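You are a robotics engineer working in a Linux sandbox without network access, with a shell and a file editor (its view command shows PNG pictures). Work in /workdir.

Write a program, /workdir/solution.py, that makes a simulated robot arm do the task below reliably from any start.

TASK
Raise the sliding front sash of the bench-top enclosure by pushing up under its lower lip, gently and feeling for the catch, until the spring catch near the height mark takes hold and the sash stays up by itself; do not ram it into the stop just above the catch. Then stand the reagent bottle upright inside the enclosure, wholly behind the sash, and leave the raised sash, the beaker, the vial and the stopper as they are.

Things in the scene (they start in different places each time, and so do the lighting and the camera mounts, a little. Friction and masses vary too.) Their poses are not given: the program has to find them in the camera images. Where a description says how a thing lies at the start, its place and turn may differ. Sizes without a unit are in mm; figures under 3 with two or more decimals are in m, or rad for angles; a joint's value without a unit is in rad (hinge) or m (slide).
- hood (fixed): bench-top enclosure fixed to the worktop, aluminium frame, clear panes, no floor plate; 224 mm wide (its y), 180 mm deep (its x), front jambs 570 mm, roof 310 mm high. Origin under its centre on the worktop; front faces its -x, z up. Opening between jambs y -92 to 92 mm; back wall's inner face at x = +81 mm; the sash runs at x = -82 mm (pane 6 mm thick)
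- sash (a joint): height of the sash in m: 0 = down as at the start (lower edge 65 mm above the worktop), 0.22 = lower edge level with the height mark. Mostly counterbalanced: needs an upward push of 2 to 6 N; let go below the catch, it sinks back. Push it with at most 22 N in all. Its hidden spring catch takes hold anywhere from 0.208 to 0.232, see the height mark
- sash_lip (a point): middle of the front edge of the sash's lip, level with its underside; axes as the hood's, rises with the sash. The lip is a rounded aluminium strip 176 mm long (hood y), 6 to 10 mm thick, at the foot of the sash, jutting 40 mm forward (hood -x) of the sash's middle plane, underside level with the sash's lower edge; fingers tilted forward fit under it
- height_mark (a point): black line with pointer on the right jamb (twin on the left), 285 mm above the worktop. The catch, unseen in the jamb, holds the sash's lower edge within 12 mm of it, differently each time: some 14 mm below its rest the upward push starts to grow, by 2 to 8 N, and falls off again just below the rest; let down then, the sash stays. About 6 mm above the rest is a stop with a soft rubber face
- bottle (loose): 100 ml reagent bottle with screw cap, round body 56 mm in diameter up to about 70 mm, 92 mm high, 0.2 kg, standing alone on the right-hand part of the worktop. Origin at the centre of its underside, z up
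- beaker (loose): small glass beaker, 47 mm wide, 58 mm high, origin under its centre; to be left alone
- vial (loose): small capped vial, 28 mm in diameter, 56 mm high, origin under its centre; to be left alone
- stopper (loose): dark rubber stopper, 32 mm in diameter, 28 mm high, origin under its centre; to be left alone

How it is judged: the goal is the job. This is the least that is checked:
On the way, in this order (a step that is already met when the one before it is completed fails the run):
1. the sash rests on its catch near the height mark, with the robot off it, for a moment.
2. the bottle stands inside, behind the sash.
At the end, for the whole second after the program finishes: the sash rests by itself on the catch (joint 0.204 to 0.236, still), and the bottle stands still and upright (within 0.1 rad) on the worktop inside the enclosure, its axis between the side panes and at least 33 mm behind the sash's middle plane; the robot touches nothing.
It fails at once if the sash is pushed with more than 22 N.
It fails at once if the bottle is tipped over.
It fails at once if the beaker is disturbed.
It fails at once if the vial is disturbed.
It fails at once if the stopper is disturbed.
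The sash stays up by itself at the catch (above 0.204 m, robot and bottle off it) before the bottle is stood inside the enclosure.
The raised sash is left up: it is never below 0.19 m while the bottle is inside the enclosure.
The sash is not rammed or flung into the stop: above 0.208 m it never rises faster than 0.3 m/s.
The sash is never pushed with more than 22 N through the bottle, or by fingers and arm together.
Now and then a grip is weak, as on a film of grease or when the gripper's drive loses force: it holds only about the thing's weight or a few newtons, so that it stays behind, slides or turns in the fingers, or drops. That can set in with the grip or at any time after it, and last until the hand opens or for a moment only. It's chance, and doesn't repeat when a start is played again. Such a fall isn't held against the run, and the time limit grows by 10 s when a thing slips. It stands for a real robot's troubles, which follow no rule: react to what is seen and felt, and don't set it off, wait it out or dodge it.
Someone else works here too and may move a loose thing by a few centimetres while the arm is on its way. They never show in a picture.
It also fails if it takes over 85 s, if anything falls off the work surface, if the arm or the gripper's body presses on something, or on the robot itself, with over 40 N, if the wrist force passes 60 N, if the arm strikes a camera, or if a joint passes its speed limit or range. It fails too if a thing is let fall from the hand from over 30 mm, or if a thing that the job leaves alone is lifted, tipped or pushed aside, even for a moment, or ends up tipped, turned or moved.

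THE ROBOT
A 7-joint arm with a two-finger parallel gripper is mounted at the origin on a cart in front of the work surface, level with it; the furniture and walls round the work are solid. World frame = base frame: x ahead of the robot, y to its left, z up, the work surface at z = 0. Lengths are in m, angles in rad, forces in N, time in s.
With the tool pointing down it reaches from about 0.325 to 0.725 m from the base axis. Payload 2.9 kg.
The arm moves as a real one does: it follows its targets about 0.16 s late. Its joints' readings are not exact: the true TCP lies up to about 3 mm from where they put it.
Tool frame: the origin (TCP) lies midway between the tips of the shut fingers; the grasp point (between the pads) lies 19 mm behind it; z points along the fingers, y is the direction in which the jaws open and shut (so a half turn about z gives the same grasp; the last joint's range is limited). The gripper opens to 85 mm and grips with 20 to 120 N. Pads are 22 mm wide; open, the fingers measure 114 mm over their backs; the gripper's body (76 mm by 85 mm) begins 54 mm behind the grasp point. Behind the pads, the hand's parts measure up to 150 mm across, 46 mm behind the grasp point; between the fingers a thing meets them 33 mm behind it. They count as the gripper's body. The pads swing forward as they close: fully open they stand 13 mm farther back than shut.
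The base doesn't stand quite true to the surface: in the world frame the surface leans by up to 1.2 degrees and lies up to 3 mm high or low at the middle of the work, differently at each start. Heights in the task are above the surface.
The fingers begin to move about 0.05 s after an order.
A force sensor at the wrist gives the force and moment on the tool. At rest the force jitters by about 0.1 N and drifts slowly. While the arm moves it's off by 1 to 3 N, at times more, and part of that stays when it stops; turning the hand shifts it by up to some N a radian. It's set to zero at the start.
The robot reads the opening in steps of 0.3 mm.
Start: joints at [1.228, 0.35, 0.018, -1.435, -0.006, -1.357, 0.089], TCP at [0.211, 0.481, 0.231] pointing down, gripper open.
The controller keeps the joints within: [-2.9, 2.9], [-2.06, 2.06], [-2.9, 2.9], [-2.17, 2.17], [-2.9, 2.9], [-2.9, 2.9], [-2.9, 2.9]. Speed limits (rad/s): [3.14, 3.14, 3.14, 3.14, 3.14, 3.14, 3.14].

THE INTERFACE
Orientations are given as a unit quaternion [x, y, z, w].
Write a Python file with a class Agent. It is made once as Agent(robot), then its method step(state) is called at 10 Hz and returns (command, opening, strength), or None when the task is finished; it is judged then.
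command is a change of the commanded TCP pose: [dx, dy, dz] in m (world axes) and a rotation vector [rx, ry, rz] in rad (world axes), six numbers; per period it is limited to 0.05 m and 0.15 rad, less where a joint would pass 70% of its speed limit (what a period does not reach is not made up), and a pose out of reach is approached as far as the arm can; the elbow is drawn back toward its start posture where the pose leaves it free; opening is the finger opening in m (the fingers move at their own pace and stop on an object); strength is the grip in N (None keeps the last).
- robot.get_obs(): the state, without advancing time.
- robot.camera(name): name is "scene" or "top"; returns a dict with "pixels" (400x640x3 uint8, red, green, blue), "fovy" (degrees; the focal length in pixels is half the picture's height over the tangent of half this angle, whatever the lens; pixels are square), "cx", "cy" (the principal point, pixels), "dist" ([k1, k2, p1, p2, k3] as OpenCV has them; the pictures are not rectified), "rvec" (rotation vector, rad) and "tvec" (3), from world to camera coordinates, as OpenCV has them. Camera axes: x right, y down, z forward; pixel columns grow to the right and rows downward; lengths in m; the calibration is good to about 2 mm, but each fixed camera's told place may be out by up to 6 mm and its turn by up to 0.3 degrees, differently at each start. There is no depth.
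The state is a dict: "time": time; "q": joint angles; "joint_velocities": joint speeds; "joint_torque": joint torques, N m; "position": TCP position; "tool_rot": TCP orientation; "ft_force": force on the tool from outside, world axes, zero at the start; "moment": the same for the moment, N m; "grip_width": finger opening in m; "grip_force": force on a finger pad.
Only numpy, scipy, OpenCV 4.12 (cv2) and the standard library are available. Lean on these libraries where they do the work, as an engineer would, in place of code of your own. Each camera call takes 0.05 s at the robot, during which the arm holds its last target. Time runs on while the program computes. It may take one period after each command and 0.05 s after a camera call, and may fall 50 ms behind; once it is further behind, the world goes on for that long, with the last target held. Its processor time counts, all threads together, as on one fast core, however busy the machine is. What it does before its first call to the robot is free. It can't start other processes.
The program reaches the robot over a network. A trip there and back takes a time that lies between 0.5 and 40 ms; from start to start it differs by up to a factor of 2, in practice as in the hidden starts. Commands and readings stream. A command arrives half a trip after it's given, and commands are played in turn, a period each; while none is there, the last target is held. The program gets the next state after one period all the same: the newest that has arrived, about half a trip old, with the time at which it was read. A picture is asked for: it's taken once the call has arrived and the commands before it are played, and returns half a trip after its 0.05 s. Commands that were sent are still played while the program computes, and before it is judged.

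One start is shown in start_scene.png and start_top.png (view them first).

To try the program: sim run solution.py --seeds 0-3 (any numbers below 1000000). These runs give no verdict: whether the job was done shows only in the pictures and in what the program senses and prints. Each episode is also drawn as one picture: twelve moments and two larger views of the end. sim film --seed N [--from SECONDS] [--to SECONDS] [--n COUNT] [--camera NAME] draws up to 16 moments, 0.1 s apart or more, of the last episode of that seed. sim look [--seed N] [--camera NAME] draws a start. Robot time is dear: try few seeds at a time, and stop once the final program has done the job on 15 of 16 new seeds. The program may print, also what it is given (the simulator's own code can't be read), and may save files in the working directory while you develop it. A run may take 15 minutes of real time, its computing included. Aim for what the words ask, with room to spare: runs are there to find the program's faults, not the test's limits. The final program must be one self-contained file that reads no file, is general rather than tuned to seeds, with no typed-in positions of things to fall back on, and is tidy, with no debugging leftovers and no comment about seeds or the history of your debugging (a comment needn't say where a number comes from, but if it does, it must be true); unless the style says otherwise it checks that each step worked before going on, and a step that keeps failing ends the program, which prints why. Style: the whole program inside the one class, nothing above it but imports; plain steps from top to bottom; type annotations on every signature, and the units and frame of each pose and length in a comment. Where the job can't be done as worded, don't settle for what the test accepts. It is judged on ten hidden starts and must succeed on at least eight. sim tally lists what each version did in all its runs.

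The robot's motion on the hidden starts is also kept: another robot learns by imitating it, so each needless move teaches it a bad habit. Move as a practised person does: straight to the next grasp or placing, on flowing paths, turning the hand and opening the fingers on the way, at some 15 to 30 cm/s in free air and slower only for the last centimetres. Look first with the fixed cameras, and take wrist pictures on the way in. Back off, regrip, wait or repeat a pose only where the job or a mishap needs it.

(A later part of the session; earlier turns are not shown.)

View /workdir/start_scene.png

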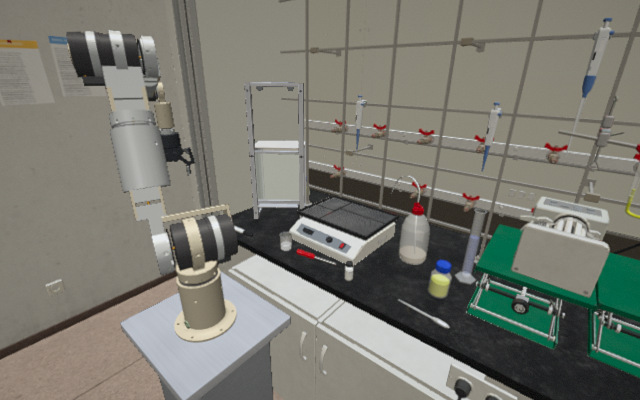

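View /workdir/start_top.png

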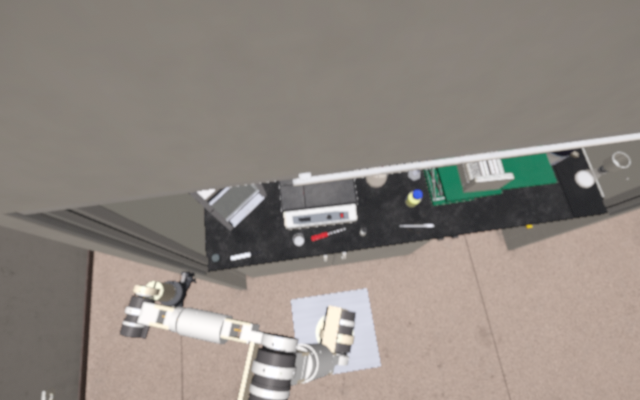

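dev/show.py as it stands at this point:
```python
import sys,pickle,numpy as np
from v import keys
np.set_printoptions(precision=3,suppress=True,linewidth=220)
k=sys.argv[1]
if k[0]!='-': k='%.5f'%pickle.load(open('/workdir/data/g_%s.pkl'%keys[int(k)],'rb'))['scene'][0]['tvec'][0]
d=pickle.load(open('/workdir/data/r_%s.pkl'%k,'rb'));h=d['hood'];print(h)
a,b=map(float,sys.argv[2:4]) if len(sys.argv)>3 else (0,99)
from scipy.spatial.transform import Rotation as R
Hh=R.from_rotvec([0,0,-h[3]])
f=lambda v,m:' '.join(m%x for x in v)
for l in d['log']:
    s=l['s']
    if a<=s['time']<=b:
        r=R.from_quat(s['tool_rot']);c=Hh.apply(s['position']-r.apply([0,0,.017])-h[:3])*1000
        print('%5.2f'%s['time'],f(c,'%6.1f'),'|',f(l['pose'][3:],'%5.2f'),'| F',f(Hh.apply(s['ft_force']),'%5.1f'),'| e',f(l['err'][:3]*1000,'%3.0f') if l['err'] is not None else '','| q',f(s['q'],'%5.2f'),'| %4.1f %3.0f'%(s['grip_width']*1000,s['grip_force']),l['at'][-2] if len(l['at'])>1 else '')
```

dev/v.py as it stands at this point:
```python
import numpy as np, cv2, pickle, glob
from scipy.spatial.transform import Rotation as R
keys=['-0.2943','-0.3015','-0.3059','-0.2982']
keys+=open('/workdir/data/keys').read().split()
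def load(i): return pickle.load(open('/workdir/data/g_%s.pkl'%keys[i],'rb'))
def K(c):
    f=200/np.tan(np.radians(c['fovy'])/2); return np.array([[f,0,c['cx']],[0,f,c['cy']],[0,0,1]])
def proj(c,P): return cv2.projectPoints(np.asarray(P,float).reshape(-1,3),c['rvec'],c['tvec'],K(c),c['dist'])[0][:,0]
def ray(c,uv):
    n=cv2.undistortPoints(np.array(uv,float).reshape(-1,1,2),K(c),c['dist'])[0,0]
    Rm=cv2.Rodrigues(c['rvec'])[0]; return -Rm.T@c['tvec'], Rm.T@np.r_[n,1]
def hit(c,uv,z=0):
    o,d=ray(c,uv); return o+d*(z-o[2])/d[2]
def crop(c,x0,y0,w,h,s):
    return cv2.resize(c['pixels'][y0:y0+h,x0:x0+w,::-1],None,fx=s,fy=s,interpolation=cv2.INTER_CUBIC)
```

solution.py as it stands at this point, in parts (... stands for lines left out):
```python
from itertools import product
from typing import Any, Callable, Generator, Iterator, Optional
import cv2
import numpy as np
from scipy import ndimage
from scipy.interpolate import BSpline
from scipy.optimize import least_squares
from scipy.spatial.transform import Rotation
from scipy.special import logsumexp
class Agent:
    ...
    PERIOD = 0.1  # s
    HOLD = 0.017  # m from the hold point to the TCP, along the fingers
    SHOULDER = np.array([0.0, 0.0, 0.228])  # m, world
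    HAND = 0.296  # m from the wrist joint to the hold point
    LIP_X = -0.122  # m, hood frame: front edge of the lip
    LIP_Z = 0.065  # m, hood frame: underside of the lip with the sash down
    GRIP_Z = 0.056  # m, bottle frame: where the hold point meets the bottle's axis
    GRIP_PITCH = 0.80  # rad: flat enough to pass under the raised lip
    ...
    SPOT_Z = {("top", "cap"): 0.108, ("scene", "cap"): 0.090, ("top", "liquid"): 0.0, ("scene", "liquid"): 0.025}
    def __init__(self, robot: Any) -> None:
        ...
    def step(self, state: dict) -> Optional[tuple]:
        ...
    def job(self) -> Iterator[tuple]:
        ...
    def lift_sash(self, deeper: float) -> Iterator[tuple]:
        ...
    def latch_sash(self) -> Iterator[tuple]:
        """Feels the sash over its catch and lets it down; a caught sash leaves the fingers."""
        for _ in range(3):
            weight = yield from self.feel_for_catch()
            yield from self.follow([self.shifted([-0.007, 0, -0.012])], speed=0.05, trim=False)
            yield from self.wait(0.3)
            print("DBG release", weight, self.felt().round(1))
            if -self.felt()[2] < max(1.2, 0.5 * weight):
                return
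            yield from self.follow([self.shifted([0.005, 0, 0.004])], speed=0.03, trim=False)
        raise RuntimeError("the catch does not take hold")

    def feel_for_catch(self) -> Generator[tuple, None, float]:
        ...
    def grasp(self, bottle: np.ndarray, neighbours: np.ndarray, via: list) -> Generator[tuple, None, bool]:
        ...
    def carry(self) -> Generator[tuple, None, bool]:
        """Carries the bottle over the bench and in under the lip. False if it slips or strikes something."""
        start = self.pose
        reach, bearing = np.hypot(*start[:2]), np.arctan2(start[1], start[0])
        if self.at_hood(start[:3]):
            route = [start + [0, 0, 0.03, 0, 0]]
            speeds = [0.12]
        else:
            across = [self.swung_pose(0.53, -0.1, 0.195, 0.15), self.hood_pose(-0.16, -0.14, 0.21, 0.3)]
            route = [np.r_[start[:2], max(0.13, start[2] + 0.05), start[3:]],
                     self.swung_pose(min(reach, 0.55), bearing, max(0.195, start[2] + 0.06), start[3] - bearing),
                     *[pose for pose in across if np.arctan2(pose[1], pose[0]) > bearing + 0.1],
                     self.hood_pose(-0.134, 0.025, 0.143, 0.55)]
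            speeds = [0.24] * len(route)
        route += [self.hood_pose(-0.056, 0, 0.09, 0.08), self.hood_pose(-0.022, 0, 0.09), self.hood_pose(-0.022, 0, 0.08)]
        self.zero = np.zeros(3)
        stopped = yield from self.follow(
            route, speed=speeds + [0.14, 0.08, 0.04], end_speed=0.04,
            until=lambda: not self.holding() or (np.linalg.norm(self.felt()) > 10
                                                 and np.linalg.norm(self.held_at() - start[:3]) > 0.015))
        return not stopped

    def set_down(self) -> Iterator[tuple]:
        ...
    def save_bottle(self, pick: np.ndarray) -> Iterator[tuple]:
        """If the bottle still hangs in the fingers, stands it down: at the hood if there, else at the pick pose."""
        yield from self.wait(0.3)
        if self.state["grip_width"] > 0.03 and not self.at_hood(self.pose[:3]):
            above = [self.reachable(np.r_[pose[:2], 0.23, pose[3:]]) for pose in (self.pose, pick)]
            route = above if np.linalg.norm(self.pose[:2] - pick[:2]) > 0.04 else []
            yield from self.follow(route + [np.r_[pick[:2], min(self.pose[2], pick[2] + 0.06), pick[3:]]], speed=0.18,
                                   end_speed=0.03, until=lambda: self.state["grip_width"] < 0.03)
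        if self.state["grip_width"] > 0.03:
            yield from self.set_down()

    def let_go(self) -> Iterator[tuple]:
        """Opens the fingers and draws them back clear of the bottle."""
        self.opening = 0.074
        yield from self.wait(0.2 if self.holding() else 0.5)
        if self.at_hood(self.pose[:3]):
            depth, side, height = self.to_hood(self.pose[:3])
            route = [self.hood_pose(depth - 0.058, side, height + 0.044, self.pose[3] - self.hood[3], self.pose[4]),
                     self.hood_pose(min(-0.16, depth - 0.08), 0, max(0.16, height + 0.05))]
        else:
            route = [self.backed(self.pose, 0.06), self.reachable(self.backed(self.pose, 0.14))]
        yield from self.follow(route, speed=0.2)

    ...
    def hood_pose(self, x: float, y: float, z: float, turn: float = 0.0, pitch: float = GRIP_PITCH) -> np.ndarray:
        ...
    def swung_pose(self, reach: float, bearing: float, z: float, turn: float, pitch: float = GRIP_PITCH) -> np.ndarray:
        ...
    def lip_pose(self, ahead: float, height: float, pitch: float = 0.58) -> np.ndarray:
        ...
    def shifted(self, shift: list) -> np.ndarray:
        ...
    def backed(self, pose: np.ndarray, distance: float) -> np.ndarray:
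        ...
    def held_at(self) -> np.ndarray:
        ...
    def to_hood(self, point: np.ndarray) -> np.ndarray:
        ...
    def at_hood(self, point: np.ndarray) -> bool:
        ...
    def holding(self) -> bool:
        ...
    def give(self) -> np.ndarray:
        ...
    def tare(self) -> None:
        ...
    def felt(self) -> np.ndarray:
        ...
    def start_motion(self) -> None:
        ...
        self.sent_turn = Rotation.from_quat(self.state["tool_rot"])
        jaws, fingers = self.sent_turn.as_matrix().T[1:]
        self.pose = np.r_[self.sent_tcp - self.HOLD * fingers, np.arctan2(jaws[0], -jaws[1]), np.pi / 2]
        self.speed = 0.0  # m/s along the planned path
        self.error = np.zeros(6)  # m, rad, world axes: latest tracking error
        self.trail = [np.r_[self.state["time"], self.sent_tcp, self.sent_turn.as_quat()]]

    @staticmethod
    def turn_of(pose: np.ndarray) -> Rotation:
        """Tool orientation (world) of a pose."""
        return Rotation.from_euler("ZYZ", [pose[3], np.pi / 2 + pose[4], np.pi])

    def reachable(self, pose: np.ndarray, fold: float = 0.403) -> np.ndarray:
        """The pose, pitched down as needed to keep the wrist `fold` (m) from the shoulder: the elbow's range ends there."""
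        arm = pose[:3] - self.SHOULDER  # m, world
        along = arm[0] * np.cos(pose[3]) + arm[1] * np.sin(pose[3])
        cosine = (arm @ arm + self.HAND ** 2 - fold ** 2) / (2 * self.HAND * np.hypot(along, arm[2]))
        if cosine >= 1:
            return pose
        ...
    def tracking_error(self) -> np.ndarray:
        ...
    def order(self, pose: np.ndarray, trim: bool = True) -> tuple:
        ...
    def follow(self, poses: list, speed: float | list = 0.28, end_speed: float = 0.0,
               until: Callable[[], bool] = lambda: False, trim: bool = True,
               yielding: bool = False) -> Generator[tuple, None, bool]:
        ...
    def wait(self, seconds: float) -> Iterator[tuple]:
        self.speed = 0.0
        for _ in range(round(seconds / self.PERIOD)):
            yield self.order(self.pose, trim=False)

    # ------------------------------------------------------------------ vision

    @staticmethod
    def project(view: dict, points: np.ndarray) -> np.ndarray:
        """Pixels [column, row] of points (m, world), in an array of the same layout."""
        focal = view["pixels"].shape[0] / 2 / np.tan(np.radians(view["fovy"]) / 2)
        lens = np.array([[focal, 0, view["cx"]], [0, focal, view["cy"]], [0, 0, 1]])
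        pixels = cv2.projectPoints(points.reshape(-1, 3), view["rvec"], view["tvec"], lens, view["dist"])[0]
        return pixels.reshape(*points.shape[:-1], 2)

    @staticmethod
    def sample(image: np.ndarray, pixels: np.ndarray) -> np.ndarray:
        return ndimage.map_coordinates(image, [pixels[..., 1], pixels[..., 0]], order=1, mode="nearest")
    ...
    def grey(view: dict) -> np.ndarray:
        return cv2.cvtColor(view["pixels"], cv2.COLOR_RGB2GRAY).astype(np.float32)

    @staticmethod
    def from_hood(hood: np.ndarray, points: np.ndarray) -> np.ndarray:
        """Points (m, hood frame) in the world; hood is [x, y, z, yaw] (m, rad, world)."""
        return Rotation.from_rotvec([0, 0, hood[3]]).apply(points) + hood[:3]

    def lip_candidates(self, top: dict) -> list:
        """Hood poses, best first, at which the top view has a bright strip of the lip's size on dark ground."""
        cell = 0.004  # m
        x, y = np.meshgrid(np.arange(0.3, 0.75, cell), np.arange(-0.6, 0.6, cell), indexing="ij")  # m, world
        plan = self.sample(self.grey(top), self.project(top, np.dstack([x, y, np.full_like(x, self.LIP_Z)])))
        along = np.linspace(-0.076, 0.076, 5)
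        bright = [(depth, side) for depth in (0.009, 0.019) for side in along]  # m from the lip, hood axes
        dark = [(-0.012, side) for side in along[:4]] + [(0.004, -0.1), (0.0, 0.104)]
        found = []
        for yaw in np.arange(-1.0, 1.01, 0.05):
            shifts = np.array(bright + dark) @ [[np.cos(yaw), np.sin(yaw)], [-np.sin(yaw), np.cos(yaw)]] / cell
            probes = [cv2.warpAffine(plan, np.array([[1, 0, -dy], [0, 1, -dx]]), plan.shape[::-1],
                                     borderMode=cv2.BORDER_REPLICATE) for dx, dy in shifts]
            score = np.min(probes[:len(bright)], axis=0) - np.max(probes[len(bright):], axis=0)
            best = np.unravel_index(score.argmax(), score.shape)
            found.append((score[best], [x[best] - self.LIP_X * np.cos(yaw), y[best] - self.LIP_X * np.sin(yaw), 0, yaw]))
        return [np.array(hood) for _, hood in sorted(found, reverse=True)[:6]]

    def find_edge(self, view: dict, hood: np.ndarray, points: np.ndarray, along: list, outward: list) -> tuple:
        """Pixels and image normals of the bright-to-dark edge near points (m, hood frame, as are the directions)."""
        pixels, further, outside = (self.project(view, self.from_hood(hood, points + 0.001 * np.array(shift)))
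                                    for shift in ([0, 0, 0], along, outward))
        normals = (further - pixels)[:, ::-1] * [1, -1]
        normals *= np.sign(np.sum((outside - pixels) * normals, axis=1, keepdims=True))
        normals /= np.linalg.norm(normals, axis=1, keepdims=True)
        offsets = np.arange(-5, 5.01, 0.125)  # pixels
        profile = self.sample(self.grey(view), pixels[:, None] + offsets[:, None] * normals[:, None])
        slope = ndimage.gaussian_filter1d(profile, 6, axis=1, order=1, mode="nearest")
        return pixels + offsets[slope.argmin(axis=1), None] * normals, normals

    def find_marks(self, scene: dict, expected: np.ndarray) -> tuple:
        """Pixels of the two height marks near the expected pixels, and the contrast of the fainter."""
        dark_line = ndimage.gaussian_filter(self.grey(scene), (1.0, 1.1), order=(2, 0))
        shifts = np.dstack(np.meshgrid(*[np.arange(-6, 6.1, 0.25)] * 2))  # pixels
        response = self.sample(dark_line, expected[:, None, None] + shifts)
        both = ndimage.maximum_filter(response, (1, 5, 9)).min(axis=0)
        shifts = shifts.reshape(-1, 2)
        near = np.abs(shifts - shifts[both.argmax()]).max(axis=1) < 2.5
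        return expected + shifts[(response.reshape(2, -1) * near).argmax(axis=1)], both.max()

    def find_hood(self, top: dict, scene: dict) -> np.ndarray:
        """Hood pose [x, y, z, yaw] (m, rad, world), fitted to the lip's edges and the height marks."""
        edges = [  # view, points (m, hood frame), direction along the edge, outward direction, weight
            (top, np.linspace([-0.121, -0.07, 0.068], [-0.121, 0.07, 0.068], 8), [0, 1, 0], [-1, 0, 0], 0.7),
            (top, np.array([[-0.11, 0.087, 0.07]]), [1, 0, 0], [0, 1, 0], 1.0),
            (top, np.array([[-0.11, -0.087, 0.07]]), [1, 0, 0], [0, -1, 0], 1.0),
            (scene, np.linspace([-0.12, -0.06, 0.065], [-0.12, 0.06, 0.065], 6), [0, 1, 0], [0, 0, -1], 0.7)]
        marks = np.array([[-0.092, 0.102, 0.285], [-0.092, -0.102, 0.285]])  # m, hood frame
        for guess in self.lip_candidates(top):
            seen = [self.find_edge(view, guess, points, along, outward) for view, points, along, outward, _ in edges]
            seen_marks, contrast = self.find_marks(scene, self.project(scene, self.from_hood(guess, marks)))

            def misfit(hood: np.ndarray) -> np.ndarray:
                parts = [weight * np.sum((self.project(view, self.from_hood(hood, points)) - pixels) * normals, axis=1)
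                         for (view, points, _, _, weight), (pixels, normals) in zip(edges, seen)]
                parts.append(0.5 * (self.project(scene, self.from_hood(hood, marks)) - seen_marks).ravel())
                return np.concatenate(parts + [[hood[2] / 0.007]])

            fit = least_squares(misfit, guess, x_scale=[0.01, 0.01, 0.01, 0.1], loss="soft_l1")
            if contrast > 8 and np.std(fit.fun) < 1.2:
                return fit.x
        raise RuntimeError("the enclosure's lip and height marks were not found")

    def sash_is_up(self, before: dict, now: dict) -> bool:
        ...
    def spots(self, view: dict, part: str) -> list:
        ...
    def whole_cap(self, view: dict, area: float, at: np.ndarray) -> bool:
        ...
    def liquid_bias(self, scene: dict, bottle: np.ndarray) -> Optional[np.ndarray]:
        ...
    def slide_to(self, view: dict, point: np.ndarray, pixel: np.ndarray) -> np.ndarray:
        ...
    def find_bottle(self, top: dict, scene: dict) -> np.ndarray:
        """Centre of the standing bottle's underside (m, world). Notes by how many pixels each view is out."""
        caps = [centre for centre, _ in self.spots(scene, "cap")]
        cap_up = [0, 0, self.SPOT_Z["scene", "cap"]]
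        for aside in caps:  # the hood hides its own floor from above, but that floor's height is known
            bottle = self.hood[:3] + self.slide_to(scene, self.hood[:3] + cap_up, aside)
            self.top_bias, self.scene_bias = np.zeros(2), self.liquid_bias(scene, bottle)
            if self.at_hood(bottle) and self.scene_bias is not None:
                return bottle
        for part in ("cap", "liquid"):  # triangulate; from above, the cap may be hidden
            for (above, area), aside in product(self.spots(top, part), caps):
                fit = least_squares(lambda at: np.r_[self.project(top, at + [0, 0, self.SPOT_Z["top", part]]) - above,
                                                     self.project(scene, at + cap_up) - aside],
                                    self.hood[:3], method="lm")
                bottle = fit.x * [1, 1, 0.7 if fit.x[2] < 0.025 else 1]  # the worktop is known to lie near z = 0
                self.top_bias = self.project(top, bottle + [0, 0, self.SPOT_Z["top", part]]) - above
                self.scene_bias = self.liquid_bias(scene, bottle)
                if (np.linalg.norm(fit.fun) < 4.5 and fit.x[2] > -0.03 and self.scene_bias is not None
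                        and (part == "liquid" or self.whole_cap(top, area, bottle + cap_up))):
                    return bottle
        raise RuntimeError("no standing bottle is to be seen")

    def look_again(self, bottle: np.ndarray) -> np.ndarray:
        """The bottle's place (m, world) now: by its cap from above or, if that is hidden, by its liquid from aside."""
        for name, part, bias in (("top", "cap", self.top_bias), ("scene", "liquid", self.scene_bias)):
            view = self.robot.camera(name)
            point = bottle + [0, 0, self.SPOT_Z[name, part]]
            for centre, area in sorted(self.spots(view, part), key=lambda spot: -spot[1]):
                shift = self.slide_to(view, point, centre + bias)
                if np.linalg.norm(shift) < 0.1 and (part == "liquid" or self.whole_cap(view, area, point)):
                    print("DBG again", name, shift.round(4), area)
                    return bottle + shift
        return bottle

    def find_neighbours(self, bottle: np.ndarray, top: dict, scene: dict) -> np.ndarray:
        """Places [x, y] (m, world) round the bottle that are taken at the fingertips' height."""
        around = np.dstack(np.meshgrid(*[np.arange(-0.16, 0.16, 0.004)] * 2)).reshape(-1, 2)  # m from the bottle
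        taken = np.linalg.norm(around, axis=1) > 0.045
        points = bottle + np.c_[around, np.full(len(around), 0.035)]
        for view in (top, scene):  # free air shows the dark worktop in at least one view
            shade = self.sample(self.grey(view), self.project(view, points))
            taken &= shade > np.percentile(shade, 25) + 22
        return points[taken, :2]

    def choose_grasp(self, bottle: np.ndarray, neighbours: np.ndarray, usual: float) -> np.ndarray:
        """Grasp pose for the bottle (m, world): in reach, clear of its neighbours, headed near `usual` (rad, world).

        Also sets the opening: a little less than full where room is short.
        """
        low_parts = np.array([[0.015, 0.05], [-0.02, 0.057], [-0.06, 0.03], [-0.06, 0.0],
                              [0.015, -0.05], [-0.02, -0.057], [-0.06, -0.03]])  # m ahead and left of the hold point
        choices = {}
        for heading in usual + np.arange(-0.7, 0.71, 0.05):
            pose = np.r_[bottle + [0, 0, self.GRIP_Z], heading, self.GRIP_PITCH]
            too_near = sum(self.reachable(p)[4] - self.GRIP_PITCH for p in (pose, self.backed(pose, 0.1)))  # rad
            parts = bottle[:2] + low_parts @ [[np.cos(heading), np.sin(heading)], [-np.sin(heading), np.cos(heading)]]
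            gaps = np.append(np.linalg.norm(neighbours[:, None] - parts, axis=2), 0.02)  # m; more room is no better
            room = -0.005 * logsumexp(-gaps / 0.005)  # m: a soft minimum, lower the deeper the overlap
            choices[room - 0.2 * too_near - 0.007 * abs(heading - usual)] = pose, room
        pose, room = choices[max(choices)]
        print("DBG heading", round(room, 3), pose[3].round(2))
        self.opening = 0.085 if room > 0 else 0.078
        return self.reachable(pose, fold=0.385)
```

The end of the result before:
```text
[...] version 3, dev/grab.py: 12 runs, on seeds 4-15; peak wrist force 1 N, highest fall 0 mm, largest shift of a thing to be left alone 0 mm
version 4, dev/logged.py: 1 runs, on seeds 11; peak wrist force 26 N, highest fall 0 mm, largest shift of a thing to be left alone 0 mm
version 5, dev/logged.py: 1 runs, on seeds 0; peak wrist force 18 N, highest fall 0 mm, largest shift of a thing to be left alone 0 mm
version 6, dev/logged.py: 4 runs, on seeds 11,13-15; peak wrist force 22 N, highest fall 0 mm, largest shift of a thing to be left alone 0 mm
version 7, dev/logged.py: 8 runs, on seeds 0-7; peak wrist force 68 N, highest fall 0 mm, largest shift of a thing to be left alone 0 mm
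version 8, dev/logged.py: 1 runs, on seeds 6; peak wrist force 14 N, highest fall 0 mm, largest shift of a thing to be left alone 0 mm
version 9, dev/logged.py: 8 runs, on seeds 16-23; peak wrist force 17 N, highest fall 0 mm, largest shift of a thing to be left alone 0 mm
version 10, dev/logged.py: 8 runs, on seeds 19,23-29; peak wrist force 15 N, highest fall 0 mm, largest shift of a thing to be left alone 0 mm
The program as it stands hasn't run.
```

```bash
cd /workdir/dev; python3 show.py 0 13 21 | cut -c1-80,128-160 | awk '{ if ($0 !~ /52.9  6[1-4]/) print }'
```

```text
[0.598 0.326 0.009 0.349]
13.08 -356.1 -508.9   60.9 |  0.30  0.80 | F   2.1   0.5   0.7 | e  -1  -2  -3 |84.9   0 grasp:151
13.18 -351.8 -509.8   54.4 |  0.30  0.80 | F   0.2   0.0   0.3 | e  -1  -2  -1 |84.9   0 grasp:152
13.28 -349.4 -510.7   51.0 |  0.30  0.80 | F  -0.0  -0.4  -0.2 | e  -0  -1  -1 |84.9   0 grasp:154
13.38 -348.5 -511.9   49.9 |  0.30  0.80 | F  -0.0  -0.2   0.1 | e   0   1  -2 |79.3   0 grasp:154
13.48 -348.1 -512.4   49.2 |  0.30  0.80 | F  -0.4   0.3   0.2 | e  -0   1  -1 |65.9   0 grasp:154
13.88 -348.3 -511.2   49.1 |  0.30  0.80 | F   0.6   0.3  -1.5 | e   0  -0  -0 |54.1  22 carry:174
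14.08 -350.9 -511.6   63.9 |  0.30  0.80 | F  -0.0  -0.1  -1.2 | e   3   1   1 |52.6  63 carry:174
14.18 -351.5 -510.3   77.9 |  0.30  0.80 | F  -0.1   0.4  -2.2 | e   4   0  -1 |52.6  63 carry:174
14.28 -350.8 -510.6   97.2 |  0.30  0.80 | F   0.3  -0.4  -1.7 | e   3   0  -1 |52.6  63 carry:174
14.38 -349.5 -510.3  117.1 |  0.30  0.80 | F  -0.1  -1.2  -1.1 | e   2  -0   1 |52.6  63 carry:174
14.48 -348.5 -509.8  134.3 |  0.29  0.80 | F   0.1   0.2  -0.8 | e   1  -1   0 |52.6  63 carry:174
14.58 -348.9 -509.7  147.2 |  0.28  0.81 | F   0.4  -0.4  -1.9 | e   1  -1   1 |52.6  63 carry:174
14.68 -348.3 -507.9  157.6 |  0.26  0.82 | F  -0.4   0.1  -2.2 | e   2  -2   1 |52.6  63 carry:174
14.78 -345.7 -506.6  168.1 |  0.24  0.83 | F  -0.4  -1.0  -0.4 | e   2   1  -1 |52.6  63 carry:174
14.88 -336.2 -496.1  174.7 |  0.21  0.84 | F  -0.9  -1.3  -2.1 | e   1  -0  -1 |52.6  63 carry:174
14.98 -321.2 -480.2  179.3 |  0.19  0.85 | F  -0.8  -0.2  -1.9 | e  -1   0   1 |52.6  63 carry:174
15.08 -304.0 -461.3  182.1 |  0.16  0.86 | F  -0.2   0.5  -1.4 | e  -1   1   1 |52.6  63 carry:174
15.18 -287.1 -440.3  183.4 |  0.15  0.87 | F   1.8   1.7  -1.4 | e  -1   0   2 |52.6  63 carry:174
15.28 -273.1 -423.1  183.9 |  0.14  0.87 | F   0.2  -0.3  -1.7 | e   0   1   2 |52.6  63 carry:174
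15.38 -258.8 -404.4  184.1 |  0.14  0.88 | F  -0.0  -1.0  -1.4 | e   1   1   2 |52.6  63 carry:174
15.48 -245.1 -385.3  184.5 |  0.15  0.88 | F  -0.2  -0.2  -1.0 | e   1   1   2 |52.6  63 carry:174
15.58 -231.9 -365.3  185.4 |  0.18  0.89 | F  -0.0  -1.1  -1.6 | e   1   1   1 |52.6  63 carry:174
15.68 -219.3 -344.5  186.8 |  0.21  0.89 | F   0.7  -1.1  -2.0 | e   1   1   1 |52.6  63 carry:174
15.78 -208.0 -323.1  188.5 |  0.26  0.89 | F   1.0  -0.0  -1.7 | e   1   0   1 |52.6  63 carry:174
15.88 -198.5 -302.2  190.4 |  0.31  0.88 | F   1.1  -0.1  -1.8 | e   1   0   0 |52.6  63 carry:174
15.98 -190.6 -281.7  192.5 |  0.36  0.88 | F   0.3   0.0  -1.6 | e   0   0   0 |52.6  63 carry:174
16.08 -183.6 -263.4  195.6 |  0.42  0.87 | F   1.6  -1.0  -1.2 | e  -1  -1  -1 |52.6  63 carry:174
16.18 -179.6 -243.8  196.8 |  0.48  0.87 | F   0.3  -0.5  -1.0 | e  -0  -1  -0 |52.6  63 carry:174
16.28 -177.0 -224.3  197.0 |  0.53  0.86 | F   0.1  -0.7  -1.7 | e   1  -1   2 |52.6  63 carry:174
16.38 -174.4 -204.9  196.8 |  0.58  0.86 | F  -0.8  -0.5  -2.0 | e   2  -1   4 |52.6  63 carry:174
16.48 -170.7 -185.5  197.7 |  0.63  0.86 | F   0.4  -0.2  -2.2 | e   2  -1   3 |52.6  63 carry:174
16.58 -166.9 -165.9  199.0 |  0.67  0.86 | F  -0.5  -0.1  -1.8 | e   2  -1   1 |52.6  63 carry:174
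16.68 -163.0 -145.9  198.5 |  0.72  0.86 | F  -0.8   0.3  -1.1 | e   1  -1   0 |52.6  63 carry:174
16.78 -159.5 -125.3  195.6 |  0.75  0.85 | F  -0.3  -0.0  -1.3 | e   1  -1   0 |52.6  63 carry:174
16.88 -155.2 -104.0  191.3 |  0.79  0.85 | F   0.7  -0.7  -1.2 | e   0   2  -0 |52.6  63 carry:174
16.98 -150.2  -83.2  185.9 |  0.81  0.85 | F   0.5  -0.3  -1.1 | e  -1   1  -1 |52.6  63 carry:174
17.08 -145.9  -62.1  178.4 |  0.82  0.85 | F  -0.0  -0.7  -0.3 | e  -2   1  -1 |52.6  63 carry:174
17.18 -141.6  -41.6  169.6 |  0.81  0.85 | F  -0.3   0.8  -1.6 | e  -2   1  -1 |52.6  63 carry:174
17.28 -136.4  -23.4  160.3 |  0.79  0.84 | F  -0.2   0.6  -1.5 | e  -3  -1   0 |52.6  63 carry:174
17.38 -130.3   -8.6  151.3 |  0.75  0.84 | F  -0.2  -0.1  -2.2 | e  -3  -0  -0 |52.6  63 carry:174
17.48 -123.6    3.7  142.7 |  0.70  0.83 | F   0.6   0.7  -2.3 | e  -1   0  -1 |52.6  63 carry:174
17.58 -115.6   10.6  134.2 |  0.64  0.83 | F   0.1   0.5  -2.1 | e  -1  -0  -1 |52.6  63 carry:174
17.68 -106.5   13.3  125.6 |  0.58  0.82 | F  -0.6   1.1  -1.6 | e  -0   0  -0 |52.6  63 carry:174
17.78  -97.0   13.2  117.5 |  0.53  0.81 | F  -0.3   0.2  -1.5 | e   1  -0   0 |52.6  63 carry:174
17.88  -87.6   11.6  110.4 |  0.49  0.81 | F   0.6   0.3  -1.8 | e   0  -1   2 |52.6  63 carry:174
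17.98  -78.4    9.4  104.2 |  0.45  0.80 | F  -0.6   0.8  -1.5 | e   0  -2   2 |52.6  63 carry:174
18.08  -69.3    7.1   99.0 |  0.41  0.80 | F   0.4   0.3  -1.7 | e   0  -2   2 |52.6  63 carry:174
18.18  -60.6    5.2   94.7 |  0.38  0.80 | F  -0.7  -0.5  -2.3 | e   1  -2   2 |52.6  63 carry:174
18.28  -51.7    3.6   91.5 |  0.36  0.80 | F   0.3  -0.4  -2.0 | e   0  -2   1 |52.6  63 carry:174
18.38  -41.6    2.3   90.8 |  0.35  0.80 | F   0.9  -0.2  -0.6 | e   0  -2  -0 |52.6  63 carry:174
18.48  -33.3    2.2   89.2 |  0.35  0.80 | F   0.2  -0.4  -1.8 | e   1  -2   0 |52.6  63 carry:174
18.58  -27.3    2.4   86.4 |  0.35  0.80 | F   0.4   0.2  -1.2 | e   1  -2   1 |52.6  63 set_down:185
18.68  -24.7    1.8   82.3 |  0.35  0.80 | F   0.3   0.1  -1.6 | e   2  -1   0 |52.6  63 set_down:185
18.78  -22.9   -0.5   79.9 |  0.35  0.80 | F   0.0   0.1  -1.2 | e   1   1   0 |52.6  63 set_down:185
18.88  -20.3   -2.3   78.4 |  0.35  0.80 | F   0.4  -0.4  -1.5 | e  -3   2  -2 |52.6  63 set_down:185
18.98  -18.5   -1.7   76.2 |  0.35  0.80 | F   0.6  -0.4  -1.3 | e  -4   0  -3 |52.6  63 set_down:185
19.08  -19.6   -1.1   71.8 |  0.35  0.80 | F  -0.2  -0.2  -2.1 | e  -3   0  -3 |52.6  63 set_down:185
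19.18  -20.2   -0.7   68.8 |  0.35  0.80 | F  -0.2   0.3  -1.4 | e  -2   0  -3 |52.6  63 set_down:185
19.28  -20.5   -1.5   66.8 |  0.35  0.80 | F  -0.1   0.1  -1.7 | e  -2   1  -2 |52.6  63 set_down:185
19.38  -20.8   -1.8   64.9 |  0.35  0.80 | F  -0.1  -0.1  -1.8 | e  -2   1  -2 |52.6  63 set_down:185
19.48  -20.9   -2.0   63.3 |  0.35  0.80 | F   0.0  -0.0  -1.7 | e  -2   2  -2 |52.6  63 set_down:185
19.58  -20.9   -2.1   61.7 |  0.35  0.80 | F   0.6  -0.0  -1.5 | e  -2   2  -2 |52.6  63 set_down:185
19.68  -21.0   -2.2   60.1 |  0.35  0.80 | F   0.2   0.2  -1.4 | e  -2   2  -2 |52.6  63 set_down:185
19.78  -20.6   -2.2   59.1 |  0.35  0.80 | F  -0.8   0.0   1.8 | e  -2   2  -2 |52.6  63 job:75
19.88  -20.2   -2.3   59.0 |  0.35  0.80 | F  -2.1  -0.0   4.4 | e  -3   2  -4 |52.6  63 let_go:206
19.98  -20.5   -2.2   58.6 |  0.35  0.80 | F  -0.2  -0.3  -0.1 | e  -2   2  -1 |58.5   0 let_go:206
20.08  -20.4   -1.3   59.0 |  0.35  0.80 | F   0.0   0.4   0.4 | e  -2   1  -1 |72.5   0 let_go:213
20.18  -20.8   -2.1   59.4 |  0.35  0.80 | F   0.3  -0.2   0.6 | e  -2   2  -2 |74.0   0 let_go:213
20.28  -23.2   -2.7   58.6 |  0.35  0.80 | F   0.4  -0.5   0.4 | e  -1   3   0 |74.0   0 let_go:213
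20.38  -28.1   -3.7   60.7 |  0.35  0.81 | F   0.5  -0.3  -0.1 | e  -1   4   1 |74.0   0 let_go:213
20.48  -35.4   -5.9   68.0 |  0.35  0.82 | F   0.1  -0.0   0.1 | e  -2   6   0 |74.0   0 let_go:213
20.58  -46.3   -6.7   77.9 |  0.35  0.84 | F   0.8  -0.5   0.4 | e  -4   6  -1 |74.0   0 let_go:213
20.68  -60.2   -4.8   88.7 |  0.35  0.86 | F   0.7  -0.5  -0.5 | e  -2   5  -2 |74.0   0 let_go:213
20.78  -75.1   -3.6  100.1 |  0.35  0.88 | F  -0.9  -0.4   0.5 | e  -2   3  -2 |74.0   0 let_go:213
20.88  -90.5   -2.0  111.6 |  0.35  0.91 | F   0.3  -0.5  -0.0 | e  -2   2  -2 |74.0   0 let_go:213
20.98 -106.1    0.1  122.8 |  0.35  0.93 | F  -0.2  -1.0   0.2 | e  -1  -0  -2 |74.0   0 let_go:213
```

```bash
cd /workdir; python3 - <<'E'
s=open('solution.py').read()
s=s.replace('''            taken &= shade > np.percentile(shade, 25) + 22
''','''            taken &= shade > np.percentile(shade, 25) + 22
        eye = -Rotation.from_rotvec(scene["rvec"]).inv().apply(scene["tvec"])  # m, world
        sight = (bottle - eye)[:2] / np.linalg.norm((bottle - eye)[:2])
        taken &= (around @ sight > 0) | (np.abs(around @ [-sight[1], sight[0]]) > 0.035)  # there the bottle itself shows
''')
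s=s.replace("[-0.02, 0.057]","[-0.025, 0.063]").replace("[-0.02, -0.057]","[-0.025, -0.063]").replace("if room > 0 else 0.078","if room > -0.008 else 0.078")
open('solution.py','w').write(s)
E
cat > dev/inject.py <<'E'


_B = Agent
class Agent(_B):
    """Test only: loosens the fingers once, at a set place in the first carry."""
    n=None
    def step(self, s):
        c=super().step(s)
        if c is None: return c
        at=self._log[-1]['at']
        if self.n is None and any(a.startswith('carry') for a in at):
            p=self.held_at(); h=self.to_hood(p)
            if WHEN: self.n=STEPS; print('INJECT',s['time'],p.round(3))
        if self.n:
            self.n-=1; return c[0],s['grip_width']*0+.060,c[2]
        return c
E
cat > dev/inj.sh <<'E'
cd /workdir; (cat solution.py dev/tail.py; sed "s/WHEN/$2/; s/STEPS/$3/" dev/inject.py) > dev/injected.py; sim run dev/injected.py --seeds $1 | grep -v -e printed -e release -e catch\  -e contact | sed 's/(forces.*limit)//'
E
sh dev/inj.sh 4 True 4; sh dev/inj.sh 1 'p[1]>-.06' 3; sh dev/inj.sh 5 'h[0]>-.085' 2;  sh dev/inj.sh 7 'p[2]>.12' 1
```

```text
seed 4: ran (29.22 s, 0.11 s of it while the program computed)
  peaks : {'wrist_N': 13.45, 'joint_speed': 0.39}
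    DBG bottle [ 0.456 -0.304  0.006]
    DBG heading 0.02 0.16
    DBG again top [0. 0. 0.] 89
    DBG grip 0.05346 60.910477481083944
    INJECT 14.6667 [ 0.459 -0.306  0.063]
    DBG LOST 15.2667 0.039204 [ 0.2 -0.3  0.2]
    DBG end [-0.37  -0.552  0.002]
    DBG bottle [ 0.456 -0.303  0.006]
    DBG heading 0.02 0.16
    DBG again top [0.0002 0.0002 0.    ] 89
    DBG grip 0.053163 60.99674683995545
    DBG down [-0.02   -0.0039  0.0548]
    DBG end [-0.022 -0.007  0.   ]
    KEY -0.30362
seed 4 drawn, picture: /workdir/pics/film_49_4.png
1 run
seed 1: ran (20.13 s, 0.07 s of it while the program computed)
  peaks : {'wrist_N': 14.36, 'joint_speed': 0.35}
    DBG bottle [ 0.516 -0.305  0.001]
    DBG heading 0.018 0.07
    DBG again top [0. 0. 0.] 79
    DBG grip 0.054351000000000003 60.87355607390691
    INJECT 16.325 [ 0.525 -0.048  0.197]
    DBG LOST 16.825 0.039204 [ 0.3  1.  -1. ]
    Stopped: no standing bottle is to be seen
    KEY -0.30147
seed 1 drawn, picture: /workdir/pics/film_50_1.png
1 run
seed 5: ran (28.82 s, 0.09 s of it while the program computed)
  peaks : {'wrist_N': 13.34, 'joint_speed': 0.48}
    DBG bottle [ 0.422 -0.278  0.001]
    DBG heading 0.017 0.82
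    DBG again top [0. 0. 0.] 85
    DBG grip 0.052569000000000005 61.543969181366265
    INJECT 18.65 [0.539 0.335 0.108]
    DBG LOST 19.05 0.039204 [-0.2 -0.1 -0.2]
    DBG end [-0.061  0.008  0.   ]
    DBG bottle [0.555 0.339 0.005]
    DBG again top [-0.0012 -0.0097  0.    ] 78
    DBG grip 0.053163 62.655276618897915
    DBG down [-0.021   0.0006  0.057 ]
    DBG end [-0.016  0.006  0.   ]
    KEY -0.29039
seed 5 drawn, picture: /workdir/pics/film_51_5.png
1 run
seed 7: ran (17.64 s, 0.08 s of it while the program computed)
  peaks : {'wrist_N': 12.73, 'joint_speed': 0.38}
    DBG bottle [ 0.517 -0.329 -0.001]
    DBG heading 0.018 0.13
    DBG again top [0. 0. 0.] 90
    DBG grip 0.052866 64.04753739581793
    INJECT 14.0417 [ 0.508 -0.325  0.127]
    DBG LOST 14.3417 0.039204 [-0.6 -0.8 -0.2]
    Stopped: no standing bottle is to be seen
    KEY -0.30388
seed 7 drawn, picture: /workdir/pics/film_52_7.png
1 run
```

```bash
cd /workdir; sim film --seed 1 --from 16.3 --to 20 --n 8 --camera scene;  sim film --seed 7 --from 14 --to 17.6 --n 8 --camera top; cd dev; python3 -c "
from v import *
T=[]
for k in('-0.30147','-0.30388'):
  P=pickle.load(open('../data/p_%s.pkl'%k,'rb'))
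  T.append(np.hstack([crop(P[-2][2],200,150,280,130,3),crop(P[-1][2],230,190,280,130,3)]))
cv2.imwrite('../pics/a.png',np.vstack(T))"
```

View /workdir/pics/a.png

```text
picture: /workdir/pics/part_2_1.png
picture: /workdir/pics/part_3_7.png
```

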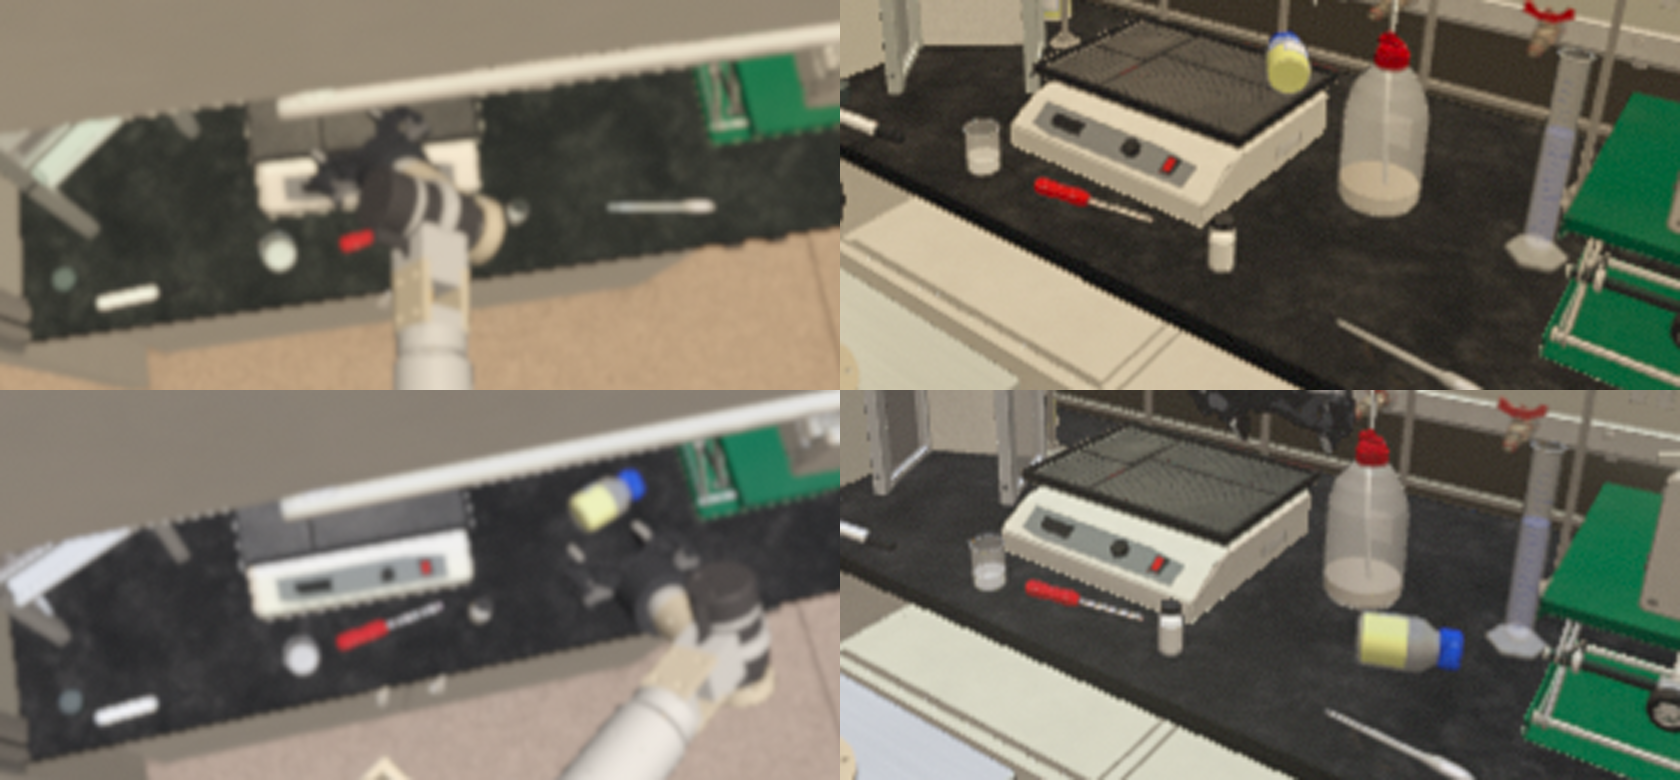

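```bash
cd /workdir/dev; cat > p8.py <<'E'
import sys;sys.path.insert(0,'/workdir')
from v import *
import solution,time
from solution import Agent
np.set_printoptions(precision=3,suppress=True,linewidth=200)
solution.print=lambda *a:None
S={}
for f in glob.glob('../data/p_*.pkl'):
    P=pickle.load(open(f,'rb'));S['%.4f'%P[1][2]['tvec'][0]]=(P[0][2],P[1][2])
for i in range(16): d=load(i);S['%.4f'%d['scene'][0]['tvec'][0]]=(d['top'][0],d['scene'][0])
a=Agent(None);E=[];X=[];res={c:[] for c in(.02,.0,-.015,-.03)};bres=[];T=[]
for k,(top,sc) in S.items():
    t=time.process_time();h=a.hood=a.find_hood(top,sc);T.append(time.process_time()-t);end=a.from_hood(h,np.array([-.122,-.088,.07]));X.append(end[0])
    xs=np.arange(.75,.5,-.002);g=a.sample(a.grey(top),a.project(top,np.c_[xs,0*xs+.175,0*xs+.07]));E.append(xs[np.argmax(np.abs(g-g[0])>20)])
    def cover(x0,z):
        poly=a.project(top,np.array([[x0,.6,z],[x0,-.6,z],[.9,-.6,z],[.9,.6,z]]));im=top['pixels'].copy();cv2.fillPoly(im,[poly.round().astype(np.int32)],[int(v) for v in im[60,300]]);return dict(top,pixels=im)
    for c in res:
        try: e=a.find_hood(cover(end[0]+c,.07),sc);res[c].append(np.linalg.norm(a.from_hood(e,np.array([-.122,0,0]))-a.from_hood(h,np.array([-.122,0,0])))*1e3)
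        except RuntimeError: res[c].append(99)
    b=a.find_bottle(top,sc);r=[]
    for c in(.015,.005,-.01,-.025):
        try: r.append(np.linalg.norm(a.find_bottle(cover(b[0]+c,.09),sc)-b)*1e3)
        except RuntimeError: r.append(99)
    bres.append(r)
print(len(S),'cpu',max(T),'\nedge',np.sort(E),'\nend',np.sort(X))
for c in res: print(c,np.sort(res[c]).round().astype(int))
print(np.sort(bres,0).T.round().astype(int))
E
python3 p8.py
```

```text
29 cpu 0.2142585110000006 
edge [0.562 0.576 0.592 0.592 0.594 0.594 0.594 0.594 0.598 0.598 0.608 0.61  0.612 0.612 0.614 0.614 0.62  0.622 0.622 0.626 0.628 0.628 0.628 0.636 0.646 0.65  0.652 0.652 0.654] 
end [0.438 0.462 0.467 0.473 0.484 0.49  0.496 0.498 0.502 0.505 0.508 0.508 0.509 0.514 0.52  0.521 0.523 0.525 0.526 0.529 0.533 0.535 0.535 0.539 0.541 0.55  0.555 0.569 0.577]
0.02 [0 0 0 0 0 0 0 0 0 0 0 0 0 0 0 0 0 0 0 0 0 0 0 0 0 0 0 2 2]
0.0 [  1   3   3   3   4   4   4   4   4   4   5   5   5   5   6   6   7  11  14  14  18  21  99  99 339 363 363 363 406]
-0.015 [ 22  29  99  99  99  99  99  99  99  99  99  99  99  99  99  99  99  99  99  99  99  99  99 329 339 345 363 363 406]
-0.03 [ 99  99  99  99  99  99  99  99  99  99  99  99  99  99  99  99  99  99  99  99  99  99  99  99 329 341 363 363 406]
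[[ 0  1  1  1  1  2  2  2  2  2  2  2  3  3  3  4  4  4  4  4  4  5  5  5  5  6  6  6  8]
 [ 0  1  1  1  1  1  2  2  2  2  2  2  3  3  3  3  3  3  3  4  4  5  5  5  5  5  6  6  7]
 [ 1  2  2  2  3  3  3  5  5  5  6  6  7  7  7  8  8  8  8  8  8  9  9 10 11 11 11 13 14]
 [ 8  8  9  9 10 12 12 12 13 13 14 14 14 14 15 16 16 16 17 17 17 18 20 21 25 99 99 99 99]]
```

```bash
cd /workdir; python3 - <<'E'
s=open('solution.py').read()
a=s.index("    def lip_candidates(");b=s.index("    def find_edge(")
s=s[:a]+'''    def lip_candidates(self, top: dict) -> list:
        """Hood poses, best first, at which the top view has a bright strip of the lip's size on dark ground."""
        cell = 0.004  # m
        x, y = np.meshgrid(np.arange(0.3, 0.75, cell), np.arange(-0.6, 0.6, cell), indexing="ij")  # m, world: the reach
        plan = self.sample(self.grey(top), self.project(top, np.dstack([x, y, np.full_like(x, self.LIP_Z)])))
        # Probes in m from the lip's middle, hood axes. Its right-hand end counts less: a cabinet may hide it.
        bright = [(depth, side) for depth in (0.009, 0.019) for side in (0.0, 0.038, 0.076)]
        dark = [(-0.012, -0.015), (-0.012, 0.02), (-0.012, 0.055), (0.0, 0.104)]
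        end = [(0.009, -0.076), (0.004, -0.1)]
        found = []
        for yaw in np.arange(-1.0, 1.01, 0.05):
            shifts = np.array(bright + dark + end) @ self.axes(yaw) / cell
            probes = [cv2.warpAffine(plan, np.array([[1, 0, -dy], [0, 1, -dx]]), plan.shape[::-1],
                                     borderMode=cv2.BORDER_REPLICATE) for dx, dy in shifts]
            score = (np.min(probes[:len(bright)], axis=0) - np.max(probes[len(bright):-2], axis=0)
                     + 0.3 * (probes[-2] - probes[-1]))
            best = np.unravel_index(score.argmax(), score.shape)
            found.append((score[best], [*([x[best], y[best]] - self.LIP_X * self.axes(yaw)[0]), 0.0, yaw]))
        return [np.array(hood) for _, hood in sorted(found, reverse=True)[:15]]

'''+s[b:]
s=s.replace('''    def lip_candidates(''','''    @staticmethod
    def axes(yaw: float) -> np.ndarray:
        """Rows: the level x and y axes (world) of a frame turned by `yaw` (rad)."""
        return np.array([[np.cos(yaw), np.sin(yaw)], [-np.sin(yaw), np.cos(yaw)]])

    def lip_candidates(''')
s=s.replace("low_parts @ [[np.cos(heading), np.sin(heading)], [-np.sin(heading), np.cos(heading)]]","low_parts @ self.axes(heading)")
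a=s.index("    def find_edge(");b=s.index("    def find_marks(")
s=s[:a]+'''    def find_edge(self, view: dict, hood: np.ndarray, points: np.ndarray, along: list, outward: list) -> tuple:
        """Pixels and image normals of the bright-to-dark edge near points (m, hood frame, as are the directions).

        The normal is zero where no dark ground shows before the lip, so that hidden stretches don't count.
        """
        pixels, further, outside = (self.project(view, self.from_hood(hood, points + 0.001 * np.array(shift)))
                                    for shift in ([0, 0, 0], along, outward))
        normals = (further - pixels)[:, ::-1] * [1, -1]
        normals *= np.sign(np.sum((outside - pixels) * normals, axis=1, keepdims=True))
        normals /= np.linalg.norm(normals, axis=1, keepdims=True)
        grey = self.grey(view)
        offsets = np.arange(-5, 5.01, 0.125)  # pixels
        profile = self.sample(grey, pixels[:, None] + offsets[:, None] * normals[:, None])
        slope = ndimage.gaussian_filter1d(profile, 6, axis=1, order=1, mode="nearest")
        before = points * [0, 1.1, 0] + [-0.135, 0, 0.045]  # m, hood frame
        shows = self.sample(grey, self.project(view, self.from_hood(hood, before))) < 0.5 * profile.max(axis=1)
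        return pixels + offsets[slope.argmin(axis=1), None] * normals, normals * shows[:, None]

'''+s[b:]
s=s.replace('''            seen_marks, contrast = self.find_marks(scene, self.project(scene, self.from_hood(guess, marks)))
''','''            seen_marks, contrast = self.find_marks(scene, self.project(scene, self.from_hood(guess, marks)))
            showing = sum(np.any(normals, axis=1).sum() for _, normals in seen)
            if contrast < 10 or showing < 9:
                continue
''').replace("if contrast > 8 and np.std(fit.fun) < 1.2:","if np.abs(fit.fun).max() < 3 and np.std(fit.fun) < 0.9:\n                self.dbg=(contrast,showing,np.abs(fit.fun).max(),np.std(fit.fun))")
# second look: only views whose error is known
s=s.replace('''            self.top_bias, self.scene_bias = np.zeros(2), self.liquid_bias(scene, bottle)
''','''            self.top_bias, self.scene_bias = None, self.liquid_bias(scene, bottle)
''').replace('''            view = self.robot.camera(name)
''','''            if bias is None:
                continue
            view = self.robot.camera(name)
''')
s=s.replace("        self.zero = np.zeros(3)\n        stopped","        stopped").replace("(np.linalg.norm(self.felt()) > 10\n","(np.linalg.norm(self.felt()) > 9\n")
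s=s.replace('''        yield from self.wait(0.3)
        if self.state["grip_width"] > 0.03 and''','''        if np.linalg.norm(self.felt()) > 9:  # ease off what was struck
            yield self.order(np.r_[self.held_at() + 0.0003 * (self.state["ft_force"] - self.zero), self.pose[3:]], trim=False)
        yield from self.wait(0.3)
        if self.state["grip_width"] > 0.03 and''')
s=s.replace("min(-0.16, depth - 0.08), 0, max(0.16, height + 0.05)","min(-0.165, depth - 0.08), 0, max(0.175, height + 0.05)")
open('solution.py','w').write(s)
E
cd dev; sed -i 's/T.append(time.process_time()-t);/T.append(time.process_time()-t);print(h,np.array(a.dbg));/' p8.py; python3 p8.py
```

```text
[0.606 0.335 0.006 0.478] [19.048 16.     2.806  0.724]
[0.603 0.345 0.004 0.373] [20.741 15.     0.533  0.222]
[ 0.589  0.38  -0.004  0.383] [22.519 15.     1.771  0.482]
[0.598 0.327 0.009 0.357] [18.621 15.     1.236  0.437]
[0.598 0.367 0.006 0.436] [18.897 15.     1.162  0.459]
[0.614 0.359 0.005 0.434] [18.38  16.     0.717  0.301]
[0.605 0.349 0.005 0.396] [22.17  15.     0.863  0.356]
[ 0.521  0.337 -0.005  0.366] [24.371 14.     0.73   0.276]
[0.551 0.329 0.005 0.525] [25.178 15.     0.754  0.316]
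[0.593 0.374 0.002 0.663] [24.126 16.     1.216  0.459]
[0.542 0.337 0.007 0.383] [19.829 15.     1.018  0.268]
[0.563 0.35  0.003 0.51 ] [12.652 14.     1.975  0.723]
[ 0.585  0.332 -0.002  0.597] [24.547 16.     0.421  0.176]
[ 0.537  0.325 -0.003  0.581] [15.947 16.     0.709  0.289]
[0.56  0.326 0.    0.575] [19.615 16.     1.025  0.455]
[0.611 0.325 0.004 0.374] [22.29  15.     0.768  0.282]
[ 0.607  0.366 -0.     0.369] [19.806 15.     2.006  0.475]
[0.588 0.323 0.006 0.477] [16.241 15.     0.85   0.36 ]
[0.616 0.377 0.    0.369] [16.494 15.     2.343  0.54 ]
[0.572 0.327 0.009 0.465] [25.629 15.     1.318  0.418]
[0.61  0.341 0.005 0.661] [20.343 16.     0.731  0.226]
[0.568 0.342 0.003 0.453] [23.202 14.     1.09   0.405]
[0.538 0.322 0.014 0.49 ] [21.34  16.     2.348  0.751]
[0.628 0.37  0.001 0.441] [22.985 15.     0.428  0.144]
[0.549 0.323 0.004 0.382] [20.901 14.     0.528  0.301]
[0.58  0.367 0.004 0.619] [20.066 16.     0.694  0.316]
[0.623 0.334 0.001 0.625] [19.587 16.     0.793  0.245]
[0.586 0.331 0.01  0.405] [22.387 15.     1.598  0.565]
[ 0.574  0.376 -0.003  0.418] [20.222 14.     0.64   0.238]
29 cpu 0.3021398279999996 
edge [0.562 0.576 0.592 0.592 0.594 0.594 0.594 0.594 0.598 0.598 0.608 0.61  0.612 0.612 0.614 0.614 0.62  0.622 0.622 0.626 0.628 0.628 0.628 0.636 0.646 0.65  0.652 0.652 0.654] 
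end [0.438 0.462 0.468 0.472 0.483 0.49  0.497 0.498 0.5   0.502 0.505 0.508 0.509 0.514 0.52  0.521 0.525 0.525 0.526 0.53  0.532 0.533 0.534 0.539 0.54  0.551 0.556 0.568 0.576]
0.02 [0 0 0 0 0 0 0 0 0 0 0 0 0 0 0 0 0 0 0 0 0 0 1 1 1 1 1 2 9]
0.0 [  1   1   1   1   1   1   1   2   2   2   2   2   2   2   2   2   3   3   4   4   5   5   7   7   8  20 358 363 388]
-0.015 [  0   1   1   1   1   1   1   1   2   2   2   2   2   2   2   2   2   2   2   3   3   3   3  20 357 363 372 388 409]
-0.03 [  2   2   2   3   3   3   3   3   3   3   3   4   7   7   7   7   7   8  99 272 354 357 358 363 372 388 393 403 409]
[[ 0  1  1  1  1  2  2  2  2  2  2  2  3  3  3  4  4  4  4  4  4  5  5  5  5  6  6  6  8]
 [ 0  1  1  1  1  1  2  2  2  2  2  2  3  3  3  3  3  3  3  4  4  5  5  5  5  5  6  6  7]
 [ 1  2  2  2  3  3  3  5  5  5  6  6  7  7  7  8  8  8  8  8  8  9  9 10 11 11 11 13 14]
 [ 8  8  9  9 10 12 12 12 13 13 14 14 14 14 15 16 16 16 17 17 17 18 20 21 25 99 99 99 99]]
```

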